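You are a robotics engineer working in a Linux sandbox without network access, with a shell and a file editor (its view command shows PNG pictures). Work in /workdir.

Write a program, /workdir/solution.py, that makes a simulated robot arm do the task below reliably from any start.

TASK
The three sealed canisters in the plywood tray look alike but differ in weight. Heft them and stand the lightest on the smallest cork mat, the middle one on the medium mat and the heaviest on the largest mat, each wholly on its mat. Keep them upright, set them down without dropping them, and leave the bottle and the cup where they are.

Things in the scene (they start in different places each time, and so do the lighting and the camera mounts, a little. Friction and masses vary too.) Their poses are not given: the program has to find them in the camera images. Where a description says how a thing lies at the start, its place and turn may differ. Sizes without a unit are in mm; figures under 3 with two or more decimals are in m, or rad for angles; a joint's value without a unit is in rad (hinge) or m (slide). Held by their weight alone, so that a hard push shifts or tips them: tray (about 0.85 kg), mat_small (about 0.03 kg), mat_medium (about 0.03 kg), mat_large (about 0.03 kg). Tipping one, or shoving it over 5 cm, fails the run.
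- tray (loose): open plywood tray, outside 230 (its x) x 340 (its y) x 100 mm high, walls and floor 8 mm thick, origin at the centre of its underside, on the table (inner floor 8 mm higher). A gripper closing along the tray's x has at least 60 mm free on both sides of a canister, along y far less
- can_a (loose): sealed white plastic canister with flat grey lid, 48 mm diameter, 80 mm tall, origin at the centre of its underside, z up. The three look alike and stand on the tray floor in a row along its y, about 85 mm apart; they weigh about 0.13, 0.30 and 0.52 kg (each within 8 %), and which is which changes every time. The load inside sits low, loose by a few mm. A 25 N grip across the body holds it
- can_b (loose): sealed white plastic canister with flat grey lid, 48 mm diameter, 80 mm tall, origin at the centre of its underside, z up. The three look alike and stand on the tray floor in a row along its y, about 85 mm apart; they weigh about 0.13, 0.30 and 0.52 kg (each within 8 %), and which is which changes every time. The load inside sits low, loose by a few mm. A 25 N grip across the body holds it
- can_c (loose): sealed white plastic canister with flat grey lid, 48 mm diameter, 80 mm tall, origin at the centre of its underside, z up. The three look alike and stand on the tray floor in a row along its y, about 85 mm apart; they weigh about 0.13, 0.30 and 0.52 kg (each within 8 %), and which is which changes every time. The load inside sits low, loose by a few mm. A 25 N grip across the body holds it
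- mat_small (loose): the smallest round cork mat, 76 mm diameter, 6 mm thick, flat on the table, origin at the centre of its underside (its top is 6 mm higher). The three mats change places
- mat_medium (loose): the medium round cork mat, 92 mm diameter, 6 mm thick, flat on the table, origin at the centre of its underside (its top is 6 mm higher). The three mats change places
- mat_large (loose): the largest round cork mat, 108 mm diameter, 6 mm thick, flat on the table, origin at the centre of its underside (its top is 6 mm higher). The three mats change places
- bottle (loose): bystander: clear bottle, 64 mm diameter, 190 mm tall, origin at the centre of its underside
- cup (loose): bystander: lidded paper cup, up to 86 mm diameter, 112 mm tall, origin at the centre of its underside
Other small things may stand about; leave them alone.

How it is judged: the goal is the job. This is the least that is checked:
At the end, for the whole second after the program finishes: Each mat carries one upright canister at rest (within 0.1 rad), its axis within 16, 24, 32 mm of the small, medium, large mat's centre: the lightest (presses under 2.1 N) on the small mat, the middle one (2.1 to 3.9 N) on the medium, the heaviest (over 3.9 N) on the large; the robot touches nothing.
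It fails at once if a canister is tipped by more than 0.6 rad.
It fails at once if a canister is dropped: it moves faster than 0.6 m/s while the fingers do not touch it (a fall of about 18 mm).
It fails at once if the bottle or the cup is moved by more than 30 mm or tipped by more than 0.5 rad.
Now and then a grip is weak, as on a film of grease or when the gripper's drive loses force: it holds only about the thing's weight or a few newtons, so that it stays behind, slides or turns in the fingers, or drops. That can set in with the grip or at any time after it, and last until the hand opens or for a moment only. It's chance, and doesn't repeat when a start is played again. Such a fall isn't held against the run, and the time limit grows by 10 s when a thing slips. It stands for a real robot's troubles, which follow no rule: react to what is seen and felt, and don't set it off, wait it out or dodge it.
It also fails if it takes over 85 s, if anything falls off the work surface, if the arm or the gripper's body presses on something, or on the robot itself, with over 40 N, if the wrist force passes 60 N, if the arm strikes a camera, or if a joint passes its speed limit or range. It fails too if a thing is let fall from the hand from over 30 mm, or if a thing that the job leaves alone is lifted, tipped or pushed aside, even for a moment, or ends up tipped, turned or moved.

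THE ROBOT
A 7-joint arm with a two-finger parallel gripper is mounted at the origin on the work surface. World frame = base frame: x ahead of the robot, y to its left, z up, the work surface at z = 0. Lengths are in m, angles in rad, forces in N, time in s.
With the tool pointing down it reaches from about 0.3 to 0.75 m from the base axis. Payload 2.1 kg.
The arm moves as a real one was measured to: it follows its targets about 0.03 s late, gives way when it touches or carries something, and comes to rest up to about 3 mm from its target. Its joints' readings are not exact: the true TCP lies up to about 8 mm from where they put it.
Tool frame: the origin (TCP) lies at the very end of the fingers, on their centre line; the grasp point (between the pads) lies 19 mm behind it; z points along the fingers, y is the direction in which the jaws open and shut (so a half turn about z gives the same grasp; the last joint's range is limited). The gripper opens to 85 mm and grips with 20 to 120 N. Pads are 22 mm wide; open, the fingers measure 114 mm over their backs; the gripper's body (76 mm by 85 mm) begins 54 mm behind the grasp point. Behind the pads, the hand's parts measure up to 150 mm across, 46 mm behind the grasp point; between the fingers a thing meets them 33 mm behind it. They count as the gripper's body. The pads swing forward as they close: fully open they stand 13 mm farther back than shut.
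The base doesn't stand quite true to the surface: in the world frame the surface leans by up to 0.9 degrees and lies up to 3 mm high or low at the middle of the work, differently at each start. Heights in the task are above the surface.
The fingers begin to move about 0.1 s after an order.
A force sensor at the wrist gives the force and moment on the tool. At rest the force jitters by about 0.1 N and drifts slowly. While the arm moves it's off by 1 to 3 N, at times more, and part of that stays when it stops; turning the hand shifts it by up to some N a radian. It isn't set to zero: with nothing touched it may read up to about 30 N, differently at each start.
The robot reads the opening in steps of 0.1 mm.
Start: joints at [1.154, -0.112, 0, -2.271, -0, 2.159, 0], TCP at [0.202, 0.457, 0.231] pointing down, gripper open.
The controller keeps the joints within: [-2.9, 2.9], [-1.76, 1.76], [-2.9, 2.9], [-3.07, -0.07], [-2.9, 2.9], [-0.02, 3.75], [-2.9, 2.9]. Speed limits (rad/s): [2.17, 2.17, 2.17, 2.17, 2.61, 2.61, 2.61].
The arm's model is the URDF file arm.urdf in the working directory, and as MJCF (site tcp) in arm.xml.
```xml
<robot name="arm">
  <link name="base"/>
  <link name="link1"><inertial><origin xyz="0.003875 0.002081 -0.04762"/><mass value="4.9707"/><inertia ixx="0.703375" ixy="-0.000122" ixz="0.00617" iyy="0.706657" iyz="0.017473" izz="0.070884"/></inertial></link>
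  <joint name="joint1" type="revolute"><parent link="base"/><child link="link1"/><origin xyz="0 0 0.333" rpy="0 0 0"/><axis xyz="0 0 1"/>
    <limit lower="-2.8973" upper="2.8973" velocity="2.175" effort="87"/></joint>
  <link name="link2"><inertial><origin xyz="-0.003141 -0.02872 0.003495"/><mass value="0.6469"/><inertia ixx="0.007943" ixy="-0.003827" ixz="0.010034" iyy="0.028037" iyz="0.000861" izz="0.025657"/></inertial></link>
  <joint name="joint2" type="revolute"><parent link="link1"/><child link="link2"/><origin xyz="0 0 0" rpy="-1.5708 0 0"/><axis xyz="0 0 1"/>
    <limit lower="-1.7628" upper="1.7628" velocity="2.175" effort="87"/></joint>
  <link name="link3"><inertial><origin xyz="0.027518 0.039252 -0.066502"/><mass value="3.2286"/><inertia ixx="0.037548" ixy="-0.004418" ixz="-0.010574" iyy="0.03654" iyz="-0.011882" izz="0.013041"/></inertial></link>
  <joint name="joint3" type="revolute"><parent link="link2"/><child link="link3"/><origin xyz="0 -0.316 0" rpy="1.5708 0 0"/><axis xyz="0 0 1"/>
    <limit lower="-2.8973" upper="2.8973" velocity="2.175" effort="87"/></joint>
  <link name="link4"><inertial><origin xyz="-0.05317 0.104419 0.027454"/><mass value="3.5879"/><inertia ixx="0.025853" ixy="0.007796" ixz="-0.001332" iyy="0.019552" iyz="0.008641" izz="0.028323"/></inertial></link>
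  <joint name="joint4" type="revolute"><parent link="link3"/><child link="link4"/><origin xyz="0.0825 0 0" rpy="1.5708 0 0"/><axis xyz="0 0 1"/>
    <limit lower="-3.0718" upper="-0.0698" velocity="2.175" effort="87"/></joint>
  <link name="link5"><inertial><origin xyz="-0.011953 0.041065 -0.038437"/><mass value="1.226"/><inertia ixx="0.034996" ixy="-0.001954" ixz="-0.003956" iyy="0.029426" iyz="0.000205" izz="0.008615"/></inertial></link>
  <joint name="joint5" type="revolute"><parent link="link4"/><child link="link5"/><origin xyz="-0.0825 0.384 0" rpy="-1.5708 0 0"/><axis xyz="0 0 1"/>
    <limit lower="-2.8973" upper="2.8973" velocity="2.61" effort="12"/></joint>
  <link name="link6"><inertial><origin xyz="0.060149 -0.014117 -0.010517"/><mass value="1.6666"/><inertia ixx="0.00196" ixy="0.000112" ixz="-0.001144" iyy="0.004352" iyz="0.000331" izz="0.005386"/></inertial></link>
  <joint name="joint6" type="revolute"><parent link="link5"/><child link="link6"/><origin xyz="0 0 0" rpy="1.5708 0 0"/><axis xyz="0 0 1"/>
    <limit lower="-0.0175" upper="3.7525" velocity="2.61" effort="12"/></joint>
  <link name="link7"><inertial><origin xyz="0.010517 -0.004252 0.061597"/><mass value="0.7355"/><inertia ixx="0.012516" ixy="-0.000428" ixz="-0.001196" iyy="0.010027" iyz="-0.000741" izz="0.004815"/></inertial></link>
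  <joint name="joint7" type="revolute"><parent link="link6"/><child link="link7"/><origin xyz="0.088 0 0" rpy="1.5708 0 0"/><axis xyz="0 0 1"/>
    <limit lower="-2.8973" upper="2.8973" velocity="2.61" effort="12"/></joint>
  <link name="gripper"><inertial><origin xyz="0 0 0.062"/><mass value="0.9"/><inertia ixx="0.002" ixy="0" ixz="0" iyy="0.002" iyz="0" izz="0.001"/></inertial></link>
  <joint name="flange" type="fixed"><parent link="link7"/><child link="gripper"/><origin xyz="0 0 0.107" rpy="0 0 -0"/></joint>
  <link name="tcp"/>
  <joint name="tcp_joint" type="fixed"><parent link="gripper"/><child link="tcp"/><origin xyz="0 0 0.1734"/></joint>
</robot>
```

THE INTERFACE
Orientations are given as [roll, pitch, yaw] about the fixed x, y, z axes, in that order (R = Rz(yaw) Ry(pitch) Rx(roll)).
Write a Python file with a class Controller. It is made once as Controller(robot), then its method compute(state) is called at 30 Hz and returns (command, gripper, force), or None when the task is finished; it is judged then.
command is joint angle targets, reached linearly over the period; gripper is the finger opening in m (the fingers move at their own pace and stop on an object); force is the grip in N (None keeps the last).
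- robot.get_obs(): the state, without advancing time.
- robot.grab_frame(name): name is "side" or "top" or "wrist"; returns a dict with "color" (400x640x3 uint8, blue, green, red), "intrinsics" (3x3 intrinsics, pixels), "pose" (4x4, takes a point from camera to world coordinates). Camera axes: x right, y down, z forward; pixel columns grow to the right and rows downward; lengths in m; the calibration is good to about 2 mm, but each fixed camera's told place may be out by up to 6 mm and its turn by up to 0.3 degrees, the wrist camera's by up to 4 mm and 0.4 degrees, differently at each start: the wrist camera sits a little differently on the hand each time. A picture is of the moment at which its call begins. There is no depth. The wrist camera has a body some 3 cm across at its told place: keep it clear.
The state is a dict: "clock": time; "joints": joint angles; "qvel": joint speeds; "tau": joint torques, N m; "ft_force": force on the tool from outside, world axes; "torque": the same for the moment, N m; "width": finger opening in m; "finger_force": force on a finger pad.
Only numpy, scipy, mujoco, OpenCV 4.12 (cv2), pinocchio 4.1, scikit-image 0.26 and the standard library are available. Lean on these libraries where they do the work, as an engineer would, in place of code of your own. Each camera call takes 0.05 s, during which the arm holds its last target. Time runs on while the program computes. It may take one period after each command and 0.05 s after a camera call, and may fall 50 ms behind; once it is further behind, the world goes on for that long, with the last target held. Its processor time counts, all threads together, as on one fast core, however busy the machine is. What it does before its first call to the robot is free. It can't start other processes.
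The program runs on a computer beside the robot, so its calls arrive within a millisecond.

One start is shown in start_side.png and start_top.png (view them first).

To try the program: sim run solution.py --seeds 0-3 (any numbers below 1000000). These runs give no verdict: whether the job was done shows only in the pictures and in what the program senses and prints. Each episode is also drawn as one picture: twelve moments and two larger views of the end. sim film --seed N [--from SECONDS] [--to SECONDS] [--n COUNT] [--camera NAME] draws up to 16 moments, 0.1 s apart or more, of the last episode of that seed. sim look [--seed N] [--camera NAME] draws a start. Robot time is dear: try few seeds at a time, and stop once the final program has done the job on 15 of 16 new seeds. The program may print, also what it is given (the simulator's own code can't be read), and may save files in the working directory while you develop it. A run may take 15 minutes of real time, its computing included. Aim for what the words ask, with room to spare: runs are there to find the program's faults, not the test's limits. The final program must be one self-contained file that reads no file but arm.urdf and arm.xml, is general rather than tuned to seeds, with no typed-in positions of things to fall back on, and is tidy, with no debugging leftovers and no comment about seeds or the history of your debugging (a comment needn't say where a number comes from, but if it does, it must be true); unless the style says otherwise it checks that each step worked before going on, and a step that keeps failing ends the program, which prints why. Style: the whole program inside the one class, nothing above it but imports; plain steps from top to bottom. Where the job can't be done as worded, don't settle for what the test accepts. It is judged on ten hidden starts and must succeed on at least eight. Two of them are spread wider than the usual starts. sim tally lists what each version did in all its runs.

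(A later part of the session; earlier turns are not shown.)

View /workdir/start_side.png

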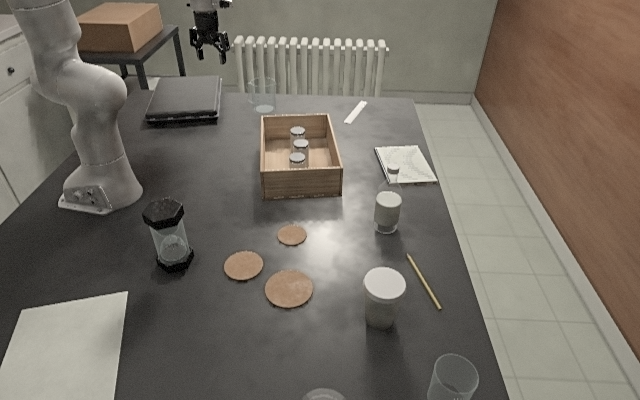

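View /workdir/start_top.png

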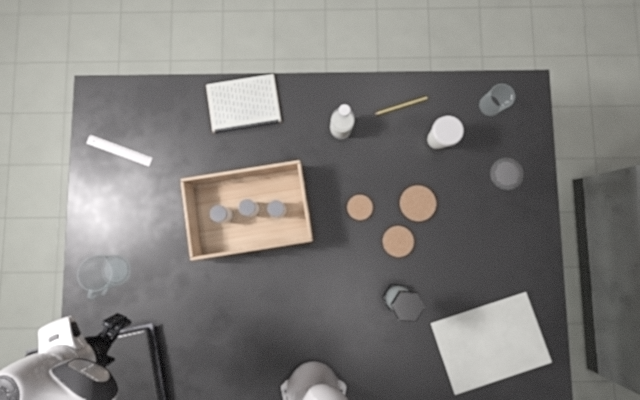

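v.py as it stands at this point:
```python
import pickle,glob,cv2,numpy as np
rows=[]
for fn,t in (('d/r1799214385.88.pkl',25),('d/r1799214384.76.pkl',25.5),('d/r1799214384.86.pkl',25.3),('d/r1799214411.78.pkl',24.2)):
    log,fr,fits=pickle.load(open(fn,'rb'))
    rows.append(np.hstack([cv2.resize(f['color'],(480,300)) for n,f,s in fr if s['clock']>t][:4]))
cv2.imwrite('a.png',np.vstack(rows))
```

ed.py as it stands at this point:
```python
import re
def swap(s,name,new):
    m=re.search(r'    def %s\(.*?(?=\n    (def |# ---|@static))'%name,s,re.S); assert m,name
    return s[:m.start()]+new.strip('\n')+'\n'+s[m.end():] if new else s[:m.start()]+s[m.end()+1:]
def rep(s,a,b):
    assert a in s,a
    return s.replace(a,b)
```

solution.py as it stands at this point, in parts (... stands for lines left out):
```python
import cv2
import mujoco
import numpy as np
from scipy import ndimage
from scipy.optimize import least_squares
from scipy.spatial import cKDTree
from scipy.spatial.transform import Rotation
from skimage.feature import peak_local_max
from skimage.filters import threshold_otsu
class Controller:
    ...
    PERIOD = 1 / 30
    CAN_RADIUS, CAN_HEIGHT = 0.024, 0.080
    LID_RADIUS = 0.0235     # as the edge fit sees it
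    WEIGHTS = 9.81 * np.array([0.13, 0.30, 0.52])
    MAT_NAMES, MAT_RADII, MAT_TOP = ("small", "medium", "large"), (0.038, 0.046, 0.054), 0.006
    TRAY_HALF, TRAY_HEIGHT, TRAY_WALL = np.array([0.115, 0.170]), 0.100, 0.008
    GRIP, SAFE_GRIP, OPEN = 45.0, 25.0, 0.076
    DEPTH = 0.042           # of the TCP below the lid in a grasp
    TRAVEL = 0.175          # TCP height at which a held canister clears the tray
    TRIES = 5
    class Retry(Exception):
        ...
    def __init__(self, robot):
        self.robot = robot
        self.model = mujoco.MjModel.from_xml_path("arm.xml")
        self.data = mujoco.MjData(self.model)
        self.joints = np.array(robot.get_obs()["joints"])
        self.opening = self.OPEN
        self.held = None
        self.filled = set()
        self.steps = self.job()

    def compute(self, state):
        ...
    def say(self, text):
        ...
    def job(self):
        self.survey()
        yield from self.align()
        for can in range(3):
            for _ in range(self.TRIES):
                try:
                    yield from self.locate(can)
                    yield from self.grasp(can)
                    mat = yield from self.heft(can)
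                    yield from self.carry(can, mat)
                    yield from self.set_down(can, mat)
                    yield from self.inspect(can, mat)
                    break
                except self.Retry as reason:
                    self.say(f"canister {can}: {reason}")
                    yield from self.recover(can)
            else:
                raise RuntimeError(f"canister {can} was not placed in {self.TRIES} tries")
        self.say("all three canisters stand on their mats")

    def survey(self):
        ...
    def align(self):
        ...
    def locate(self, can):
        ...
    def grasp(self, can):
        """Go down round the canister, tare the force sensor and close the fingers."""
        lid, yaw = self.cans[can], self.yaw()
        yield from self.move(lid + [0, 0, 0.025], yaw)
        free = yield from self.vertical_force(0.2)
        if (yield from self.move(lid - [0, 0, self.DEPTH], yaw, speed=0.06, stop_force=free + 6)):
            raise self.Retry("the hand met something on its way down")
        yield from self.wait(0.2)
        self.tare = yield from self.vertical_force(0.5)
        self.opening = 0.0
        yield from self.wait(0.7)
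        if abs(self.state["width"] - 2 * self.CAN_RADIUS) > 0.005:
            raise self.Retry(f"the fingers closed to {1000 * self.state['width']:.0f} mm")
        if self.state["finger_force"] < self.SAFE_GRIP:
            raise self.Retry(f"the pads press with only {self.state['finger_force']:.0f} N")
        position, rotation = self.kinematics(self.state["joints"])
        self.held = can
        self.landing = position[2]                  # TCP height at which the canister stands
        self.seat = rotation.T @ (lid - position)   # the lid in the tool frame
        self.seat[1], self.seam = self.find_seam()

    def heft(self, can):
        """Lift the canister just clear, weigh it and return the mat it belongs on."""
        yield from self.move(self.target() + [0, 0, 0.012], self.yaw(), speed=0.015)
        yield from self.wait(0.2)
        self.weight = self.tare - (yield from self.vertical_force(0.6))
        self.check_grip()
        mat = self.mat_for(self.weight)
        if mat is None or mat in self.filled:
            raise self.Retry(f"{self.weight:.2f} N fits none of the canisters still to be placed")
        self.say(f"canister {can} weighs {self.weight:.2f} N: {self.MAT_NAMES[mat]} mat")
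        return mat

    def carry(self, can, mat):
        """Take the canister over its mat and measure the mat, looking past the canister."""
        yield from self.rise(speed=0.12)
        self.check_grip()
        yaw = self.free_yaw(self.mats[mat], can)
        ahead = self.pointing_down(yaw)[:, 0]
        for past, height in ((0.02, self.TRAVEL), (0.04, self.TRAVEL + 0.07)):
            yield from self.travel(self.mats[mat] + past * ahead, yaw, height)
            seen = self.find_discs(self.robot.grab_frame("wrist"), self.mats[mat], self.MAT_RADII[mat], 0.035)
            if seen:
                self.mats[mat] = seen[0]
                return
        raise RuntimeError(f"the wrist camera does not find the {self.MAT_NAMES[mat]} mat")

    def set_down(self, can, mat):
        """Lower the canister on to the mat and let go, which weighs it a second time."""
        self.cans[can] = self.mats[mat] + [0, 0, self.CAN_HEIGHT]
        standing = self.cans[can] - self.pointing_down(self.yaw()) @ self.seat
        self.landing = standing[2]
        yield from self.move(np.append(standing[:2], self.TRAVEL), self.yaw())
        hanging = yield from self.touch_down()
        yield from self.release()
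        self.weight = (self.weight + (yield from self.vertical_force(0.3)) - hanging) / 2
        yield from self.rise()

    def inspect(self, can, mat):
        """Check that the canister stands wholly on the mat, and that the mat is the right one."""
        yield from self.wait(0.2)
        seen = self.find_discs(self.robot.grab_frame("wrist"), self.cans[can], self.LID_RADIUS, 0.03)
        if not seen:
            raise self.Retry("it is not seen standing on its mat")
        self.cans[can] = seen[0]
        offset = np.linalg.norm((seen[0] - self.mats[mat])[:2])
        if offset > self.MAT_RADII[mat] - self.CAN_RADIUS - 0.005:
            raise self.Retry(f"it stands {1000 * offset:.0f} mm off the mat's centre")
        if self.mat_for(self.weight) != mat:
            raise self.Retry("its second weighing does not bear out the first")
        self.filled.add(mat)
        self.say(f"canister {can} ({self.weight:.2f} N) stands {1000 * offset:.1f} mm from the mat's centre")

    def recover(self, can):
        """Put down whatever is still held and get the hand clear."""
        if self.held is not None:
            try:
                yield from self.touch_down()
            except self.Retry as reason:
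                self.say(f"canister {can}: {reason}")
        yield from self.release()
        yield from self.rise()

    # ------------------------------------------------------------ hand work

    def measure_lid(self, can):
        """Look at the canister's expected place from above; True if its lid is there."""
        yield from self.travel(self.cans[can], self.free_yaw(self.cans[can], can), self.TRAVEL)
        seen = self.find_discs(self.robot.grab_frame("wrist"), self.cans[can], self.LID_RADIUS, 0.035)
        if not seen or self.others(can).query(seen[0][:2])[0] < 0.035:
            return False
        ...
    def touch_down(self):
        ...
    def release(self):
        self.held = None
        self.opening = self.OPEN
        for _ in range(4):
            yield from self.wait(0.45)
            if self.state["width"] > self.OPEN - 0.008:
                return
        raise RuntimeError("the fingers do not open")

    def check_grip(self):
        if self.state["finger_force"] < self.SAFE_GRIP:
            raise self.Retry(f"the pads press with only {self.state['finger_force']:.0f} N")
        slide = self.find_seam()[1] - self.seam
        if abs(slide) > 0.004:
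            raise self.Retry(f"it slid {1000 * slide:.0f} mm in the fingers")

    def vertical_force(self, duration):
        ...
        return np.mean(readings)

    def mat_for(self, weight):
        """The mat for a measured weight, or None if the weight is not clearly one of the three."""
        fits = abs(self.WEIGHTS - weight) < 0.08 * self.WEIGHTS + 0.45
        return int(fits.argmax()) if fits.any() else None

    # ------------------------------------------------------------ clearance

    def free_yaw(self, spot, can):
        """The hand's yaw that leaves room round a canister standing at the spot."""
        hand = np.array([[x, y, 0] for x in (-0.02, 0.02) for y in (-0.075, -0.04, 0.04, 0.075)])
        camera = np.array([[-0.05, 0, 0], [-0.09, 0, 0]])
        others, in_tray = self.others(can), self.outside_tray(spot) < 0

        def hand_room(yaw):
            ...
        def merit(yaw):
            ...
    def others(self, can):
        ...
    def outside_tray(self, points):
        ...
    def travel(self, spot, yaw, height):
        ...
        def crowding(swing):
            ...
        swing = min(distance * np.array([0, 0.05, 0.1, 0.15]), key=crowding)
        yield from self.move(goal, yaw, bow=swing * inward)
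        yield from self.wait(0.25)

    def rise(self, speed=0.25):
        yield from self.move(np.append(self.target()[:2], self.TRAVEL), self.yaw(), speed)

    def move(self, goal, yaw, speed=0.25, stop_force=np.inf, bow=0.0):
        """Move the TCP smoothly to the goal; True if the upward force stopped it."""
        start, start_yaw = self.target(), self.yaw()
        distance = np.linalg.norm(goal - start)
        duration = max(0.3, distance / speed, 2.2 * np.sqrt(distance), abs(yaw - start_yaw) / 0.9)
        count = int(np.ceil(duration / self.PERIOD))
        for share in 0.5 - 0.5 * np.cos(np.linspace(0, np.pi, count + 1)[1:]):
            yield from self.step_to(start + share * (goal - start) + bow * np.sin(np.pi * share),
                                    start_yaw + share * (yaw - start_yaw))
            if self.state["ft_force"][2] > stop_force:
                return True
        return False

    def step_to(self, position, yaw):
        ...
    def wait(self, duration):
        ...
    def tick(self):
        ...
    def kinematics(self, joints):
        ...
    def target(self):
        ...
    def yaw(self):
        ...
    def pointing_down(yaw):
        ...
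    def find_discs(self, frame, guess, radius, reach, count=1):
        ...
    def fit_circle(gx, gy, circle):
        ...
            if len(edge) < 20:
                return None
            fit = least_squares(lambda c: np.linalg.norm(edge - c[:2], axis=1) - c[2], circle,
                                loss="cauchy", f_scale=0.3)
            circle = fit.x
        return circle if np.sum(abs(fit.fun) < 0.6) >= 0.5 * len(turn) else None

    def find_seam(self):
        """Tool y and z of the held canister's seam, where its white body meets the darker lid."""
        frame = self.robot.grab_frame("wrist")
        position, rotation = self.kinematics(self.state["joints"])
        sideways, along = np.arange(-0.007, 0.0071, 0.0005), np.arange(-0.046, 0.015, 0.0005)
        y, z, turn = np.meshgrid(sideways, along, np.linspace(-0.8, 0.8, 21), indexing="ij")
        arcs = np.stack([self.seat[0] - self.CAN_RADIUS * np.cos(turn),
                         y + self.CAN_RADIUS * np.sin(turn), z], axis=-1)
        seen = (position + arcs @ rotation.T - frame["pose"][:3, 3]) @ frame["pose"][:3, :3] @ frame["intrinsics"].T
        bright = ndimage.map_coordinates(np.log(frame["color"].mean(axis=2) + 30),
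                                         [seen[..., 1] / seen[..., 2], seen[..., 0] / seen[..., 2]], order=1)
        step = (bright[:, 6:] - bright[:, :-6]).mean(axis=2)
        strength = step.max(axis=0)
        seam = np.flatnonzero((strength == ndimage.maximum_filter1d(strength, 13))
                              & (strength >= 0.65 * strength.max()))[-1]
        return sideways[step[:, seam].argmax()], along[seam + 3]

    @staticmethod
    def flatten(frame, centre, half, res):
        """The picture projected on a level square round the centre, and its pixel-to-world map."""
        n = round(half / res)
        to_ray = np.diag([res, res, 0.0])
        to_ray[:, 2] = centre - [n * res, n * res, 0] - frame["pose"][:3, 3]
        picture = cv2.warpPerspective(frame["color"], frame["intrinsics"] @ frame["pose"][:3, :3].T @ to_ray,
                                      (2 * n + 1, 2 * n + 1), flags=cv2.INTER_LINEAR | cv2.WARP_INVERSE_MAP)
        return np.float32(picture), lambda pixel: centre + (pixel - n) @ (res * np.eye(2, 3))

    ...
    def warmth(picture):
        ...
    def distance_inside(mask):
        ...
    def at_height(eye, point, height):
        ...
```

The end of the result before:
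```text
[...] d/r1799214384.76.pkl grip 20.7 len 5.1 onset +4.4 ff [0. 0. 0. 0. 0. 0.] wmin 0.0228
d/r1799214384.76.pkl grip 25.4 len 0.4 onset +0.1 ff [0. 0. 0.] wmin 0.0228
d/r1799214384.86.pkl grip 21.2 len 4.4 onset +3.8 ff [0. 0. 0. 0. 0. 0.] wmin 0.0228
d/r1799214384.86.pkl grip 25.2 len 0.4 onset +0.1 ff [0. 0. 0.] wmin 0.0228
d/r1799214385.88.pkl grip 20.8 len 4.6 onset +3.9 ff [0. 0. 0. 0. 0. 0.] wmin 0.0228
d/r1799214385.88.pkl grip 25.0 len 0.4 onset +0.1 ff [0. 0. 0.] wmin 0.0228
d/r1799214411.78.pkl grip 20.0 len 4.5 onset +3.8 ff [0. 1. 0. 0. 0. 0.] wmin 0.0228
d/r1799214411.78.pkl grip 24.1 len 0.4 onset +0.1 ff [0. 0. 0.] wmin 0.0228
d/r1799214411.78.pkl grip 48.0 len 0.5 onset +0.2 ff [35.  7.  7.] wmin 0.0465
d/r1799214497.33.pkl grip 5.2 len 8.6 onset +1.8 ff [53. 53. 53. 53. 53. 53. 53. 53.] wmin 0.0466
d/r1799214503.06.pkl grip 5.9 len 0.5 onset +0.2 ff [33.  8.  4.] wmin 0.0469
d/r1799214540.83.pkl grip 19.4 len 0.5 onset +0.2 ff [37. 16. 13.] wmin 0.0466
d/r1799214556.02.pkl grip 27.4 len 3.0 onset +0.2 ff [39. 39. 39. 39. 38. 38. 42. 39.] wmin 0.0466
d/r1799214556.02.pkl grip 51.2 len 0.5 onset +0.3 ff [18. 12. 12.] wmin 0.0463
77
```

```bash
cd /workdir; cat > v.py <<'E'
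import pickle,glob,cv2,numpy as np
from scipy import ndimage
from solution import Controller
np.set_printoptions(precision=2,suppress=True,linewidth=200)
ims=[];rows=[]
for fn in sorted(glob.glob('d/r*.pkl'))[3:]:
    log,fr,fits=pickle.load(open(fn,'rb'))
    class R:
        def get_obs(s): return log[0][1]
    self=Controller(R())
    for n,frame,st in fr:
        if not .044<st['width']<.05: continue
        position, rotation = self.kinematics(st["joints"])
        sideways, along = np.arange(-0.007, 0.0071, 0.0005), np.arange(-0.046, 0.015, 0.0005)
        y, z, turn = np.meshgrid(sideways, along, np.linspace(-0.8, 0.8, 21), indexing="ij")
        arcs = np.stack([0 - self.CAN_RADIUS * np.cos(turn), y + self.CAN_RADIUS * np.sin(turn), z], axis=-1)
        seen = (position + arcs @ rotation.T - frame["pose"][:3, 3]) @ frame["pose"][:3, :3] @ frame["intrinsics"].T
        bright = ndimage.map_coordinates(np.log(frame["color"].mean(axis=2) + 30),[seen[..., 1] / seen[..., 2], seen[..., 0] / seen[..., 2]], order=1)
        step = (bright[:, 6:] - bright[:, :-6]).mean(axis=2); s=step.max(axis=0);rows.append(s)
        pk=np.flatnonzero((s==ndimage.maximum_filter1d(s,13))&(s>=.09))
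        k=np.flatnonzero((s==ndimage.maximum_filter1d(s,13))&(s>=.65*s.max()))[-1]
        if not -.0325<along[k+3]<-.0255 or s[k]<.85*s.max() or pk[-1]!=k:
            print(fn,round(st['clock'],1),along[pk+3]*1000,s[pk]);ims.append(cv2.resize(frame['color'][170:370,220:420],(300,300)))
ims=ims[:12]
while len(ims)%6: ims.append(ims[0]*0)
r=cv2.resize(np.uint8(np.clip(np.array(rows).T*600,0,255)),(1800,460),interpolation=cv2.INTER_NEAREST)
cv2.imwrite('a.png',np.vstack([np.hstack(ims[i:i+6]) for i in range(0,len(ims),6)]+[np.dstack([r]*3)]))
E
python3 v.py
```

View /workdir/a.png

View /workdir/pics/film_23_22.png

```text
d/r1799214153.93.pkl 8.6 [-30.5 -23. ] [0.29 0.15]
d/r1799214153.93.pkl 25.6 [-29.5 -24.5] [0.51 0.17]
d/r1799214154.49.pkl 5.4 [-41.  -31.  -20.5] [0.22 0.34 0.13]
d/r1799214154.49.pkl 5.4 [-40.5 -31.  -20.5] [0.23 0.33 0.13]
d/r1799214154.49.pkl 7.1 [-40.5 -36.  -30.5 -18.5] [0.23 0.14 0.34 0.14]
d/r1799214154.49.pkl 8.2 [-40.  -30.5 -26.  -18.5] [0.16 0.37 0.18 0.12]
d/r1799214154.49.pkl 10.9 [-31.5 -20. ] [0.51 0.11]
d/r1799214154.49.pkl 12.7 [-31.5 -26.  -20.  -13.5] [0.52 0.17 0.12 0.11]
d/r1799214154.49.pkl 22.8 [-41.  -31.  -25.  -20.5 -13.5] [0.24 0.35 0.14 0.12 0.1 ]
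d/r1799214154.49.pkl 22.8 [-41.5 -31.  -13.5] [0.24 0.34 0.1 ]
d/r1799214154.49.pkl 24.5 [-41.5 -31.  -13.5] [0.25 0.34 0.1 ]
d/r1799214154.49.pkl 25.5 [-40.5 -31.  -26.  -13.5] [0.21 0.32 0.17 0.1 ]
d/r1799214154.49.pkl 27.3 [-43. -32. -26.] [0.1  0.53 0.18]
d/r1799214154.49.pkl 29.0 [-41.5 -32.  -26. ] [0.1  0.55 0.17]
d/r1799214154.49.pkl 38.4 [-40.  -31.  -19.  -13.5] [0.23 0.37 0.12 0.1 ]
d/r1799214154.49.pkl 38.4 [-40.5 -31.  -26.  -19.  -13.5] [0.24 0.37 0.16 0.12 0.1 ]
d/r1799214154.49.pkl 40.1 [-40.  -31.  -26.  -18.5 -13.5] [0.21 0.37 0.17 0.12 0.1 ]
d/r1799214154.49.pkl 41.1 [-40.  -31.  -13.5] [0.24 0.35 0.09]
d/r1799214154.49.pkl 43.6 [-31.5 -18.5] [0.62 0.09]
d/r1799214154.49.pkl 45.3 [-31.5 -25.  -20.  -13.5] [0.61 0.19 0.13 0.1 ]
d/r1799214157.80.pkl 5.3 [-38.5 -28.5 -21.5] [0.18 0.23 0.1 ]
d/r1799214157.80.pkl 5.3 [-38.5 -28.5 -21. ] [0.18 0.24 0.1 ]
d/r1799214157.80.pkl 7.0 [-38.5 -28.5 -21. ] [0.2  0.22 0.09]
d/r1799214157.80.pkl 8.1 [-29.  -20.5 -15.5] [0.19 0.12 0.09]
d/r1799214157.80.pkl 10.0 [-30.  -21.5] [0.48 0.12]
d/r1799214157.80.pkl 11.6 [-29.5 -21.5] [0.47 0.11]
d/r1799214157.80.pkl 21.0 [-38.5 -27.5 -22.  -16.5] [0.25 0.24 0.1  0.09]
d/r1799214157.80.pkl 21.0 [-38.5 -28.  -22. ] [0.25 0.24 0.1 ]
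d/r1799214157.80.pkl 22.7 [-38.  -27.5 -22.  -16.5] [0.25 0.23 0.11 0.09]
d/r1799214157.80.pkl 23.8 [-38.  -28.5 -21. ] [0.18 0.22 0.1 ]
d/r1799214171.88.pkl 12.7 [-28.5 -22. ] [0.27 0.14]
d/r1799214171.88.pkl 12.7 [-28.5 -22. ] [0.27 0.14]
d/r1799214171.88.pkl 14.3 [-27. -22.] [0.27 0.15]
d/r1799214171.88.pkl 15.4 [-27.5 -22. ] [0.27 0.17]
d/r1799214171.88.pkl 17.1 [-28.5 -22. ] [0.39 0.13]
d/r1799214171.88.pkl 18.7 [-28.5 -21. ] [0.44 0.14]
d/r1799214171.88.pkl 27.5 [-37. -28. -22.] [0.11 0.27 0.13]
d/r1799214171.88.pkl 27.5 [-37. -28. -22.] [0.1  0.27 0.13]
d/r1799214171.88.pkl 29.2 [-37. -28. -22.] [0.1  0.24 0.13]
d/r1799214197.21.pkl 36.9 [-36.5 -28.  -21. ] [0.2  0.35 0.13]
d/r1799214197.21.pkl 36.9 [-36.5 -28.  -21. ] [0.19 0.34 0.13]
d/r1799214197.21.pkl 41.3 [-28.5 -22.5] [0.55 0.14]
d/r1799214202.42.pkl 25.3 [-38. -30. -23.] [0.09 0.28 0.14]
d/r1799214202.42.pkl 39.7 [-38.5 -29.5 -24.5] [0.11 0.27 0.15]
d/r1799214202.42.pkl 39.7 [-38.5 -29.5 -24.5] [0.11 0.27 0.15]
d/r1799214202.42.pkl 41.4 [-38.5 -29.5 -24. ] [0.12 0.28 0.14]
d/r1799214202.42.pkl 42.4 [-38.  -28.5 -22.5] [0.09 0.25 0.12]
d/r1799214202.42.pkl 45.1 [-31.  -24.5] [0.42 0.14]
d/r1799214202.42.pkl 46.7 [-31.  -24.5] [0.45 0.16]
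d/r1799214384.76.pkl 6.9 [-31.5 -24. ] [0.45 0.14]
d/r1799214384.76.pkl 7.9 [-31.5 -24. ] [0.42 0.17]
d/r1799214384.76.pkl 21.1 [-32. -24.] [0.48 0.14]
d/r1799214384.76.pkl 22.8 [-32. -24.] [0.48 0.15]
d/r1799214384.76.pkl 23.7 [-32. -24.] [0.42 0.16]
d/r1799214384.86.pkl 5.7 [-41.  -31.5 -22. ] [0.17 0.29 0.11]
d/r1799214384.86.pkl 7.4 [-41.  -31.5 -26.  -21.5] [0.15 0.28 0.13 0.11]
d/r1799214384.86.pkl 8.4 [-31.5 -21.5] [0.3  0.11]
d/r1799214384.86.pkl 12.2 [-32. -23.] [0.51 0.1 ]
d/r1799214384.86.pkl 21.6 [-43.  -33.5 -24. ] [0.22 0.31 0.11]
d/r1799214384.86.pkl 23.2 [-43.  -33.5 -28.5 -24. ] [0.2  0.29 0.13 0.11]
d/r1799214384.86.pkl 24.3 [-43.  -33.5] [0.12 0.31]
d/r1799214385.88.pkl 10.8 [-32.  -24.5] [0.53 0.13]
d/r1799214385.88.pkl 23.9 [-40.5 -31.5 -25.5] [0.18 0.29 0.15]
d/r1799214411.78.pkl 6.6 [-41. -31. -26.] [0.12 0.27 0.11]
d/r1799214411.78.pkl 8.3 [-40.5 -31.  -26. ] [0.11 0.27 0.11]
d/r1799214411.78.pkl 12.2 [-31.5 -26. ] [0.41 0.09]
d/r1799214411.78.pkl 22.1 [-41. -31. -26.] [0.14 0.22 0.1 ]
d/r1799214411.78.pkl 32.5 [-44.5] [0.29]
d/r1799214411.78.pkl 34.2 [-44.5] [0.29]
d/r1799214411.78.pkl 34.7 [-44.5] [0.29]
d/r1799214411.78.pkl 40.7 [-42.5] [0.3]
d/r1799214411.78.pkl 42.4 [-42.5] [0.29]
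d/r1799214411.78.pkl 42.9 [-42.5] [0.29]
d/r1799214411.78.pkl 53.0 [-40.] [0.32]
d/r1799214411.78.pkl 54.7 [-40.] [0.32]
d/r1799214411.78.pkl 55.2 [-40.] [0.32]
d/r1799214495.56.pkl 12.3 [-32.5 -25. ] [0.49 0.13]
d/r1799214495.56.pkl 23.1 [-41.5 -32.  -26.5 -23. ] [0.22 0.3  0.13 0.13]
d/r1799214495.56.pkl 24.1 [-41.5 -32.5 -23. ] [0.13 0.32 0.14]
d/r1799214495.56.pkl 25.6 [-33.] [0.5]
d/r1799214495.56.pkl 27.2 [-33. -18.] [0.49 0.1 ]
d/r1799214495.56.pkl 36.0 [-41.5 -32.  -26.5] [0.24 0.31 0.16]
d/r1799214495.56.pkl 37.6 [-41.5 -32.  -26.5] [0.23 0.31 0.13]
d/r1799214495.56.pkl 38.6 [-41.5 -32.5 -25.5] [0.17 0.3  0.12]
d/r1799214495.56.pkl 41.5 [-33.] [0.48]
d/r1799214495.56.pkl 43.2 [-33. -27. -18.] [0.48 0.16 0.1 ]
d/r1799214496.96.pkl 9.2 [-41.5 -31.5 -23.5] [0.18 0.35 0.12]
d/r1799214496.96.pkl 21.4 [-40.5 -36.  -30.5 -25. ] [0.24 0.1  0.36 0.15]
d/r1799214496.96.pkl 23.1 [-40.5 -30.5 -25. ] [0.24 0.35 0.14]
d/r1799214496.96.pkl 27.3 [-31. -25.] [0.49 0.13]
d/r1799214496.96.pkl 43.2 [-30.5 -23.5] [0.4  0.13]
d/r1799214497.33.pkl 12.2 [-29.  -19.5] [0.38 0.09]
d/r1799214503.06.pkl 10.9 [-44.5 -35. ] [0.15 0.35]
d/r1799214503.06.pkl 12.6 [-44.5 -35. ] [0.14 0.35]
d/r1799214503.06.pkl 13.6 [-44.5 -35.  -28. ] [0.09 0.34 0.12]
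d/r1799214503.06.pkl 15.2 [-35.5] [0.48]
d/r1799214503.06.pkl 16.8 [-35.5] [0.43]
d/r1799214503.06.pkl 25.6 [-44.5 -33.5 -25.5] [0.16 0.34 0.12]
d/r1799214503.06.pkl 27.2 [-44.5 -33.5 -25.5] [0.16 0.34 0.12]
d/r1799214503.06.pkl 28.2 [-44.5 -33.5 -25.5] [0.13 0.34 0.11]
d/r1799214503.06.pkl 30.4 [-34.5] [0.48]
d/r1799214503.06.pkl 32.0 [-34.5] [0.48]
d/r1799214503.06.pkl 41.5 [-43.  -32.  -25.5] [0.13 0.31 0.12]
d/r1799214537.95.pkl 8.3 [-32.  -21.5] [0.33 0.13]
d/r1799214537.95.pkl 10.7 [-33. -27.] [0.62 0.18]
d/r1799214537.95.pkl 12.3 [-33. -27.] [0.59 0.19]
d/r1799214537.95.pkl 21.9 [-42.5 -33. ] [0.37 0.3 ]
d/r1799214537.95.pkl 23.5 [-42.5 -33. ] [0.38 0.29]
d/r1799214537.95.pkl 24.6 [-42.5 -33.  -24.5] [0.26 0.35 0.17]
d/r1799214537.95.pkl 26.6 [-34.5] [0.51]
d/r1799214537.95.pkl 28.3 [-34.5] [0.57]
d/r1799214537.95.pkl 43.1 [-33.] [0.54]
d/r1799214537.95.pkl 44.7 [-33.] [0.57]
d/r1799214540.83.pkl 9.9 [-30.5 -24. ] [0.47 0.11]
d/r1799214540.83.pkl 29.1 [-31. -25.] [0.5  0.12]
d/r1799214540.83.pkl 30.7 [-31. -25.] [0.5  0.11]
d/r1799214545.76.pkl 6.3 [-44.5 -35.  -28.5 -21.5] [0.16 0.45 0.15 0.09]
d/r1799214545.76.pkl 8.0 [-44.5 -35.  -28.5 -22. ] [0.16 0.45 0.16 0.09]
d/r1799214545.76.pkl 9.1 [-35.5 -28. ] [0.39 0.15]
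d/r1799214545.76.pkl 11.4 [-36. -29.] [0.55 0.15]
d/r1799214545.76.pkl 13.1 [-36.  -28.5 -22. ] [0.56 0.18 0.1 ]
d/r1799214545.76.pkl 22.8 [-44.5 -35.  -28. ] [0.15 0.43 0.16]
d/r1799214545.76.pkl 24.5 [-44.5 -35.  -28.5] [0.16 0.43 0.14]
d/r1799214545.76.pkl 25.6 [-44.5 -35.5 -24.5] [0.12 0.4  0.12]
d/r1799214545.76.pkl 29.0 [-43.5 -35. ] [0.09 0.37]
d/r1799214545.76.pkl 30.6 [-35.] [0.38]
d/r1799214545.76.pkl 41.0 [-43.5 -33.5 -26. ] [0.23 0.38 0.17]
d/r1799214545.76.pkl 42.7 [-43.  -33.5 -26. ] [0.21 0.38 0.17]
d/r1799214545.76.pkl 43.8 [-43.5 -33.5 -24. ] [0.15 0.34 0.13]
d/r1799214545.76.pkl 45.9 [-34.5 -26.5] [0.49 0.13]
d/r1799214545.76.pkl 47.6 [-34.5 -26.5] [0.49 0.14]
d/r1799214556.02.pkl 6.0 [-42.5 -33.5 -26.5] [0.22 0.19 0.15]
d/r1799214556.02.pkl 7.6 [-42.5 -34. ] [0.21 0.18]
d/r1799214556.02.pkl 8.2 [-42.5 -34. ] [0.2  0.18]
d/r1799214556.02.pkl 13.6 [-43.  -32.5 -25. ] [0.19 0.22 0.12]
d/r1799214556.02.pkl 15.3 [-43.  -33.  -26.5] [0.22 0.22 0.13]
d/r1799214556.02.pkl 16.3 [-33.5 -25. ] [0.21 0.14]
d/r1799214556.02.pkl 17.7 [-34.5 -27. ] [0.5  0.12]
d/r1799214556.02.pkl 19.3 [-34.5 -27. ] [0.51 0.15]
d/r1799214556.02.pkl 27.8 [-40. -30. -23.] [0.26 0.22 0.15]
d/r1799214556.02.pkl 29.4 [-28.5 -19.5] [0.17 0.29]
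d/r1799214556.02.pkl 30.0 [-28.5 -19.5] [0.17 0.28]
d/r1799214556.02.pkl 34.9 [-42. -31. -25.] [0.31 0.29 0.13]
d/r1799214556.02.pkl 36.5 [-42.  -31.  -25.  -21.5] [0.33 0.29 0.13 0.12]
d/r1799214556.02.pkl 37.6 [-41.5 -31.  -24. ] [0.17 0.28 0.14]
d/r1799214556.02.pkl 40.2 [-32.5 -25. ] [0.52 0.16]
d/r1799214556.02.pkl 41.8 [-32.5 -25. ] [0.5  0.19]
d/r1799214556.02.pkl 56.2 [-43.5 -35.5 -25. ] [0.3  0.24 0.14]
d/r1799214556.02.pkl 57.9 [-43.5 -35.  -24.  -19. ] [0.31 0.23 0.12 0.1 ]
d/r1799214556.02.pkl 58.9 [-43.5 -32.5 -25. ] [0.19 0.21 0.11]
d/r1799214556.02.pkl 61.3 [-34.5 -25. ] [0.46 0.15]
d/r1799214556.02.pkl 62.9 [-34.5 -25.  -18. ] [0.44 0.15 0.09]
```

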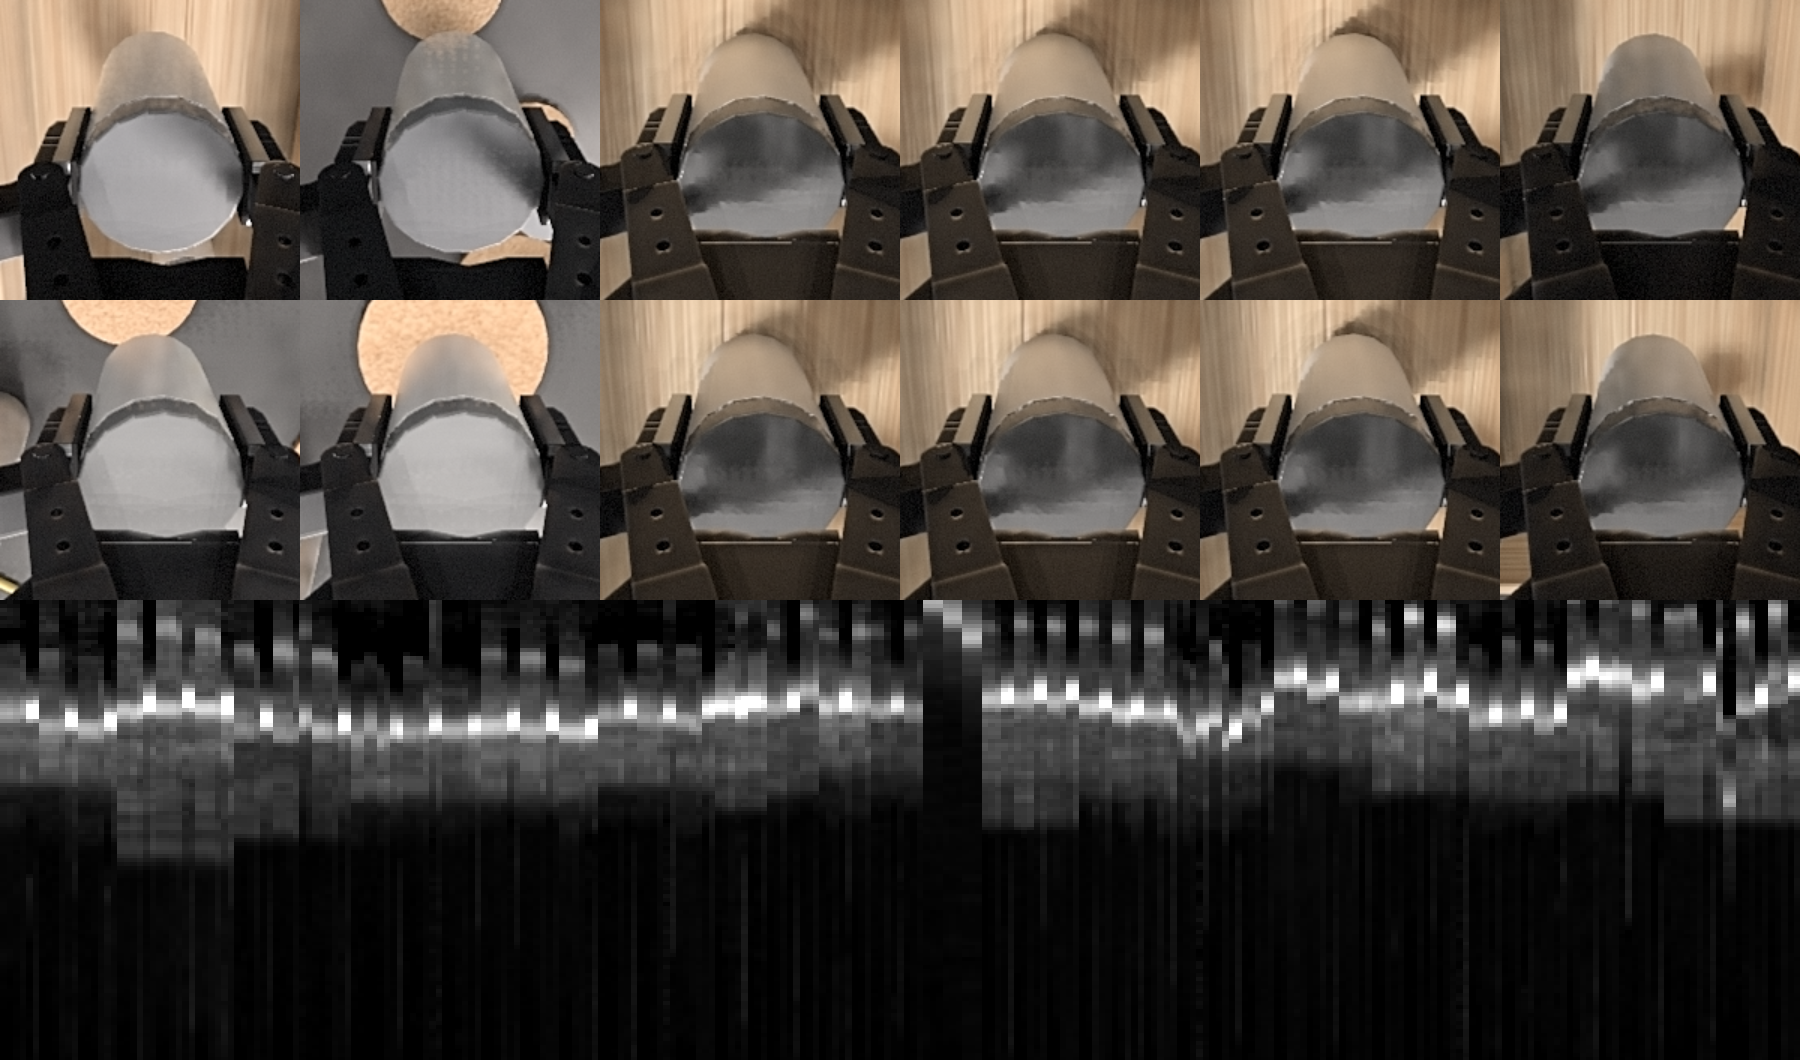

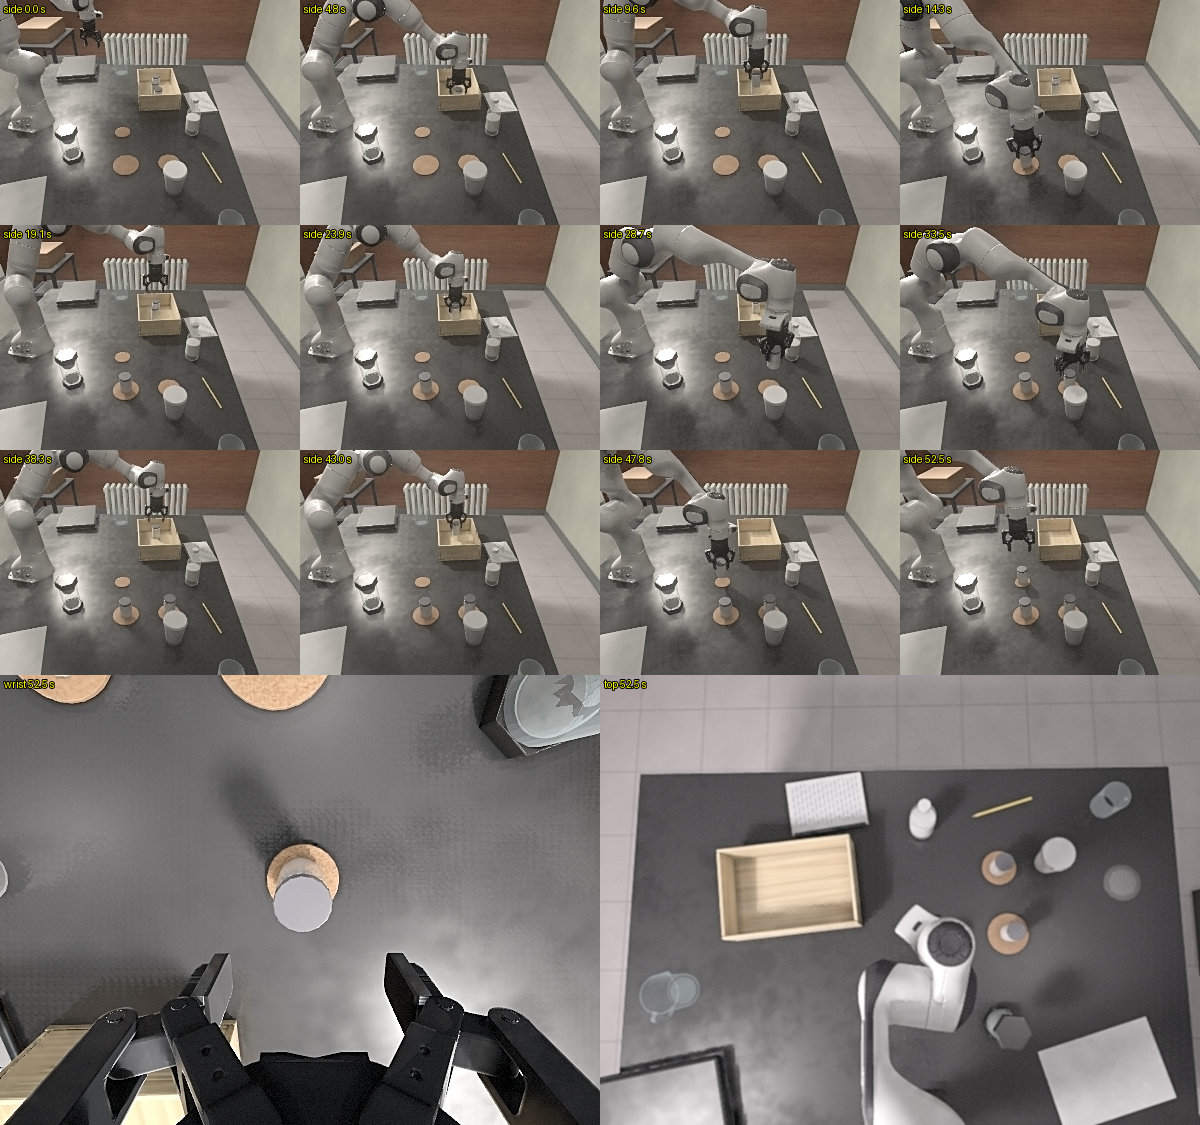

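```bash
cd /workdir; cat > e3.py <<'E'
from ed import *
s=open('solution.py').read()
s=swap(s,'find_seam','''
    def find_seam(self):
        """Tool y and z of the held canister's seam, where its white body meets the darker lid."""
        frame = self.robot.grab_frame("wrist")
        position, rotation = self.kinematics(self.state["joints"])
        sideways, along = np.arange(-0.007, 0.0071, 0.0005), np.arange(-0.052, 0.015, 0.0005)
        y, z, turn = np.meshgrid(sideways, along, np.linspace(-0.8, 0.8, 41), indexing="ij")
        arcs = np.stack([self.seat[0] - self.CAN_RADIUS * np.cos(turn),
                         y + self.CAN_RADIUS * np.sin(turn), z], axis=-1)
        in_camera = (position + arcs @ rotation.T - frame["pose"][:3, 3]) @ frame["pose"][:3, :3]
        u, v, depth = np.moveaxis(in_camera @ frame["intrinsics"].T, -1, 0)
        bright = ndimage.map_coordinates(np.log(frame["color"].mean(axis=2) + 30),
                                         [v / depth, u / depth], order=1).mean(axis=2)
        steps = bright[:, 6:] - bright[:, :-6]
        centre = (steps ** 2).sum(axis=1).argmax()

        # A shaded lid's rim makes a step too; the seam is the lower of the two.
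        step = steps[centre]
        seam = np.flatnonzero((step == ndimage.maximum_filter1d(step, 21))
                              & (step >= 0.45 * step.max()))[-1]
        return sideways[centre], along[seam + 3]
''')
s=rep(s,"if abs(slide) > 0.004:","if abs(slide) > 0.005:")
s=rep(s,'''        for can in range(3):
            for _ in range(self.TRIES):
                try:
                    yield from self.locate(can)
                    yield from self.grasp(can)
                    mat = yield from self.heft(can)
                    yield from self.carry(can, mat)
                    yield from self.set_down(can, mat)
                    yield from self.inspect(can, mat)
                    break
                except self.Retry as reason:
                    self.say(f"canister {can}: {reason}")
                    yield from self.recover(can)
            else:
                raise RuntimeError(f"canister {can} was not placed in {self.TRIES} tries")
''','''        tries = [0, 0, 0]
        while len(self.placed) < 3:
            can = min({0, 1, 2} - set(self.placed))
            if tries[can] == self.TRIES:
                raise RuntimeError(f"canister {can} was not placed in {self.TRIES} tries")
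            tries[can] += 1
            try:
                yield from self.locate(can)
                yield from self.grasp(can)
                mat = yield from self.heft(can)
                yield from self.carry(can, mat)
                yield from self.set_down(can, mat)
                yield from self.inspect(can, mat)
            except self.Retry as reason:
                self.say(f"canister {can}: {reason}")
                yield from self.recover(can)
''')
s=rep(s,"        self.filled = set()\n","        self.fell = False\n        self.placed = {}    # canister: mat\n")
s=rep(s,"mat in self.filled:","mat in self.placed.values():")
s=rep(s,'''        offset = np.linalg.norm((seen[0] - self.mats[mat])[:2])
        if offset > self.MAT_RADII[mat] - self.CAN_RADIUS - 0.005:
            raise self.Retry(f"it stands {1000 * offset:.0f} mm off the mat's centre")
''','''        margin = self.margin(can, mat)
        if margin < self.MARGIN:
            raise self.Retry("it does not stand well inside the mat's edge")
''')
s=rep(s,'''        self.filled.add(mat)
        self.say(f"canister {can} ({self.weight:.2f} N) stands {1000 * offset:.1f} mm from the mat's centre")
''','''        self.placed[can] = mat
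        self.say(f"canister {can} ({self.weight:.2f} N) stands {1000 * margin:.0f} mm inside the mat's edge")
''')
s=rep(s,'''        """Put down whatever is still held and get the hand clear."""''','''        """Put down whatever is still held and get the hand clear; after a fall, check for knocks."""''')
s=rep(s,'''        yield from self.release()
        yield from self.rise()

    # ---''','''        yield from self.release()
        yield from self.rise()
        if self.fell:
            self.fell = False
            for other, mat in list(self.placed.items()):
                if np.linalg.norm(self.cans[other] - self.cans[can]) > 0.2:
                    continue
                if not (yield from self.measure_lid(other)) or self.margin(other, mat) < self.MARGIN:
                    self.say(f"canister {other} was knocked out of place")
                    del self.placed[other]

    # ---''')
s=rep(s,'''            self.held = None
            raise self.Retry("it slipped''','''            self.held, self.fell = None, True
            raise self.Retry("it slipped''')
s=rep(s,"    TRIES = 5","    MARGIN = 0.005          # least cork that must show all round a placed canister\n    TRIES = 5")
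s=rep(s,'''    # ------------------------------------------------------------ clearance
''','''    def margin(self, can, mat):
        return self.MAT_RADII[mat] - self.CAN_RADIUS - np.linalg.norm((self.cans[can] - self.mats[mat])[:2])

    # ------------------------------------------------------------ clearance
''')
s=rep(s,'''        self.cans[can] = self.mats[mat] + [0, 0, self.CAN_HEIGHT]
''','''        self.cans[can] = self.mats[mat] + [0, 0, self.CAN_HEIGHT]
''')
open('solution.py','w').write(s)
E
python3 e3.py
cat > v.py <<'E'
import pickle,glob,cv2,numpy as np
from solution import Controller
for fn in sorted(glob.glob('d/r*.pkl')):
    log,fr,fits=pickle.load(open(fn,'rb'))
    class R:
        def get_obs(s): return log[0][1]
        def grab_frame(s,n): return frame
    c=Controller(R());c.seat=np.zeros(3);o=fn[-10:-4]
    for n,frame,c.state in fr:
        if not .044<c.state['width']<.05: o+='|'*(o[-1]!='|');continue
        y,z=c.find_seam();o+=f' {z*1000:.0f}({y*1000:.0f})'
    print(o)
E
python3 v.py
```

```text
974.38| -31(2) -31(2) -31(3) -31(2) -31(2)| -30(2) -30(2) -30(2) -30(2) -30(2)| -30(2) -30(2) -30(2) -30(2) -30(2)|
980.91| -29(-2) -29(-2) -29(-2) -30(-2) -30(-2)| -28(-3)| -24(-3) -13(-2)| -29(-2)| -29(-2)| -29(-2)
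987.19| -27(-2) -27(-2) -27(-2) -28(-2) -27(-2)| -27(-2) -27(-2) -27(-1) -28(-2) -28(-2)| -27(-1) -27(-1) -27(-1)| -21(-2) -20(-2) -20(-1) -22(-2) -22(-2)|
153.93| -30(-2) -31(-1) -30(-2) -31(-2) -30(-2) -31(-2)| -28(-2) -29(-2) -28(-2) -29(-1) -29(-2) -29(-2)| -28(-2) -28(-2) -28(-1) -28(-1) -29(-2) -29(-2)|
154.49| -31(-2) -31(-2) -30(-2) -30(-2) -31(-2) -31(-2)| -31(-1) -31(-2) -31(-2) -31(-2) -32(-2) -32(-1)| -31(-1) -31(-1) -31(-1) -31(-2) -31(-1) -31(-1)|
157.80| -28(-1) -28(-1) -28(-1) -28(-1) -30(-0) -30(-0)| -28(-1) -28(-1) -27(-1) -28(-1) -29(-0) -30(-0)| -28(-1) -28(-1) -28(-1) -28(-1) -29(-0) -29(-0)|
171.88| -27(-1) -27(-1)| -29(-1) -29(-1) -27(-1) -27(-1) -28(-0) -28(-0)| -28(-1) -28(-1) -28(-1) -28(-1) -29(-1) -29(-1)| -28(-1) -28(-1) -28(-1) -28(-1) -29(-1) -29(-1)|
197.21| -29(1) -29(1) -29(1) -29(1) -29(1) -29(1)| -28(1) -28(1) -28(1) -28(1) -29(1) -29(1)| -28(1) -28(1) -28(1) -28(1) -28(1) -28(1)|
202.42| -30(1) -30(1) -30(1) -30(1) -31(1) -31(1)| -29(1) -29(1) -29(1) -29(1) -30(1) -30(1)| -29(1) -29(1) -29(1) -29(1) -31(1) -31(1)|
384.76| -31(-1) -31(-1) -31(-0) -31(-1) -31(-0)| -32(-1) -32(-1) -32(-1)|
384.86| -31(-3) -31(-3) -31(-3) -32(-2) -32(-2)| -33(-2) -33(-2) -33(-3)|
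385.88| -31(-2) -31(-2) -31(-1) -32(-2) -32(-2)| -31(-2) -31(-2) -31(-1)|
411.78| -31(-2) -31(-2) -31(-2) -31(-2) -31(-2)| -31(-2) -31(-2) -31(-2)| -44(-2) -44(-2) -44(-2)| -42(-1) -42(-2) -42(-2)| -40(-1) -40(-1) -40(-1)
495.56| -32(0) -32(0) -32(1) -32(0) -32(0)| -32(0) -32(0) -32(1) -33(0) -33(0)| -32(0) -32(0) -32(1) -33(0) -33(0)|
496.96| -31(3) -31(3) -31(3) -32(3) -32(3)| -30(3) -30(3) -30(3) -31(3) -31(3)| -30(3) -30(3) -30(3) -30(3) -30(3)|
497.33| -29(-1) -28(-1) -27(-1) -29(-1) -28(-1)| -29(-1) -29(-1) -27(-1) -28(-1) -28(-1)| -30(-1) -30(-1) -29(-1) -31(-1) -31(-1)|
503.06| -35(0) -35(0) -35(0) -35(0) -35(0)| -33(0) -33(0) -33(0) -34(0) -34(0)| -32(-0) -32(-0) -32(-0) -32(0) -32(0)|
537.95| -32(1) -32(1) -32(1) -33(1) -33(1)| -33(1) -33(1) -33(1) -34(1) -34(1)| -32(1) -32(1) -32(1) -33(1) -33(2)|
540.83| -29(-1) -29(-1) -30(-1) -30(-1) -30(-1)| -30(-1) -30(-1) -30(-1) -31(-1) -31(-1)| -29(-1) -29(-1) -29(-1) -30(-1) -30(-1)|
545.76| -35(-1) -35(-1) -35(-1) -36(-1) -36(-1)| -35(-1) -35(-1) -35(-1) -35(-1) -35(-1)| -33(-1) -33(-1) -33(-1) -34(-1) -34(-1)|
556.02| -33(-0) -33(-0) -33(-0)| -33(-0) -32(-0) -34(-0) -34(-0) -34(-0)| -29(-0) -19(-0) -19(-0)| -31(-0) -31(-0) -31(-0) -32(-0) -32(-0)| -32(-0) -32(-0) -32(-0) -34(-1) -34(-1)|
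```

```bash
cd /workdir; cat > e4.py <<'E'
from ed import *
s=open('solution.py').read()
s=rep(s,'''        if self.state["finger_force"] < self.SAFE_GRIP:
            raise self.Retry(f"the pads press with only {self.state['finger_force']:.0f} N")
        position''','''        if self.grip_is_weak():
            raise self.Retry(f"the pads press with only {self.state['finger_force']:.0f} N")
        position''')
s=rep(s,'''        if self.state["finger_force"] < self.SAFE_GRIP:''','''        if self.grip_is_weak():''')
s=rep(s,'''    def check_grip(self):''','''    def grip_is_weak(self):
        return self.state["finger_force"] < self.SAFE_GRIP

    def check_grip(self):''')
s=rep(s,'''        if (yield from self.move(lid - [0, 0, self.DEPTH], yaw, speed=0.06, stop_force=free + 6)):''','''        if (yield from self.move(lid - [0, 0, self.DEPTH], yaw, speed=0.06,
                                 stop=lambda: self.state["ft_force"][2] > free + 6)):''')
s=rep(s,'''        yield from self.rise(speed=0.12)
''','''        if (yield from self.rise(speed=0.12, stop=self.grip_is_weak)):
            raise self.Retry("the grip weakened on the way up")
''')
s=swap(s,'rise','''
    def rise(self, speed=0.25, stop=None):
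        return (yield from self.move(np.append(self.target()[:2], self.TRAVEL), self.yaw(), speed, stop))
''')
s=rep(s,"stop_force=np.inf","stop=None")
s=rep(s,"True if the upward force stopped it","True if the stop condition cut it short")
s=rep(s,'''if self.state["ft_force"][2] > stop_force:''','''if stop and stop():''')
open('solution.py','w').write(s)
E
python3 e4.py; cat solution.py tail.py > dev.py
cat dev.py - > drop.py <<'E'
_D=Controller
class Controller(_D):
    "fault injection: open the fingers once on the way up (canister 0) and once on the way down (canister 1)"
    t0=-9;stage=0;phase=''
    def carry(s,can,mat):
        s.phase='up';yield from super().carry(can,mat);s.phase='down'
    def compute(s,st):
        o=super().compute(st)
        z=s.target()[2]
        if s.held is not None and (s.stage==0 and s.phase=='up' and z>.12 or s.stage==1 and s.held==1 and s.phase=='down' and z<.13 and s.target()[1]<0 and s.outside_tray(s.target())>0):
            s.stage+=1;s.t0=st['clock'];print('inject',s.t0,s.target()*1000)
        if o and st['clock']<s.t0+.25: return o[0],.051,o[2]
        return o
E
sim run drop.py --seeds 23-25
```

```text
seed 23: ran (66.54 s, 0.09 s of it while the program computed)
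  peaks (forces smoothed over 0.04 s; joint_speed as a share of its limit): {'wrist_N': 7.23, 'joint_speed': 0.52}
  printed:
      7.0 s  canister 0 weighs 3.19 N: medium mat
    inject 7.5417 [523.8 251.4 121. ]
      7.7 s  canister 0: the grip weakened on the way up
      8.0 s  canister 0: it slipped out of the fingers
     14.1 s  canister 0 weighs 3.19 N: medium mat
     22.2 s  canister 0 (3.35 N) stands 21 mm inside the mat's edge
     29.8 s  canister 1 weighs 5.25 N: large mat
    inject 34.6083 [ 548.3 -385.8  128.9]
     35.1 s  canister 1: it slipped out of the fingers
     41.1 s  canister 1 weighs 5.30 N: large mat
     47.8 s  canister 1 (5.17 N) stands 29 mm inside the mat's edge
     56.3 s  canister 2 weighs 1.23 N: small mat
     65.2 s  canister 2 (1.32 N) stands 12 mm inside the mat's edge
     65.2 s  all three canisters stand on their mats
    d/r1799214683.91.pkl
seed 24: ran (71.78 s, 0.09 s of it while the program computed)
  peaks (forces smoothed over 0.04 s; joint_speed as a share of its limit): {'wrist_N': 7.59, 'joint_speed': 0.66}
  printed:
      5.9 s  canister 0: the pads press with only 3 N
     12.2 s  canister 0 weighs 5.36 N: large mat
    inject 12.725 [469.1 172.  122.8]
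     12.9 s  canister 0: the grip weakened on the way up
     13.2 s  canister 0: it slipped out of the fingers
     19.3 s  canister 0 weighs 5.46 N: large mat
     27.1 s  canister 0 (5.54 N) stands 29 mm inside the mat's edge
     34.2 s  canister 1 weighs 1.00 N: small mat
    inject 38.1583 [ 674.2 -125.7  126.9]
     38.6 s  canister 1: it slipped out of the fingers
     47.1 s  canister 1 weighs 1.49 N: small mat
     53.9 s  canister 1 (1.53 N) stands 13 mm inside the mat's edge
     61.3 s  canister 2 weighs 2.88 N: medium mat
     70.4 s  canister 2 (2.76 N) stands 19 mm inside the mat's edge
     70.4 s  all three canisters stand on their mats
    d/r1799214688.39.pkl
seed 25: ran (65.13 s, 0.09 s of it while the program computed)
  peaks (forces smoothed over 0.04 s; joint_speed as a share of its limit): {'wrist_N': 8.62, 'joint_speed': 0.57}
  printed:
      8.1 s  canister 0 weighs 4.53 N: large mat
    inject 8.675 [491.5  16.8 122.6]
      8.8 s  canister 0: the grip weakened on the way up
      9.1 s  canister 0: it slipped out of the fingers
     15.2 s  canister 0 weighs 4.81 N: large mat
     22.6 s  canister 0 (4.96 N) stands 29 mm inside the mat's edge
     29.2 s  canister 1 weighs 3.02 N: medium mat
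    inject 32.775 [ 412.7 -265.3  125. ]
     33.2 s  canister 1: it slipped out of the fingers
     41.7 s  canister 1 weighs 3.28 N: medium mat
     48.2 s  canister 1 (3.14 N) stands 21 mm inside the mat's edge
     55.4 s  canister 2 weighs 1.24 N: small mat
     63.8 s  canister 2 (1.21 N) stands 11 mm inside the mat's edge
     63.8 s  all three canisters stand on their mats
    d/r1799214680.08.pkl
seed 23 drawn, picture: /workdir/pics/film_26_23.png
seed 24 drawn, picture: /workdir/pics/film_26_24.png
seed 25 drawn, picture: /workdir/pics/film_26_25.png
3 run
```

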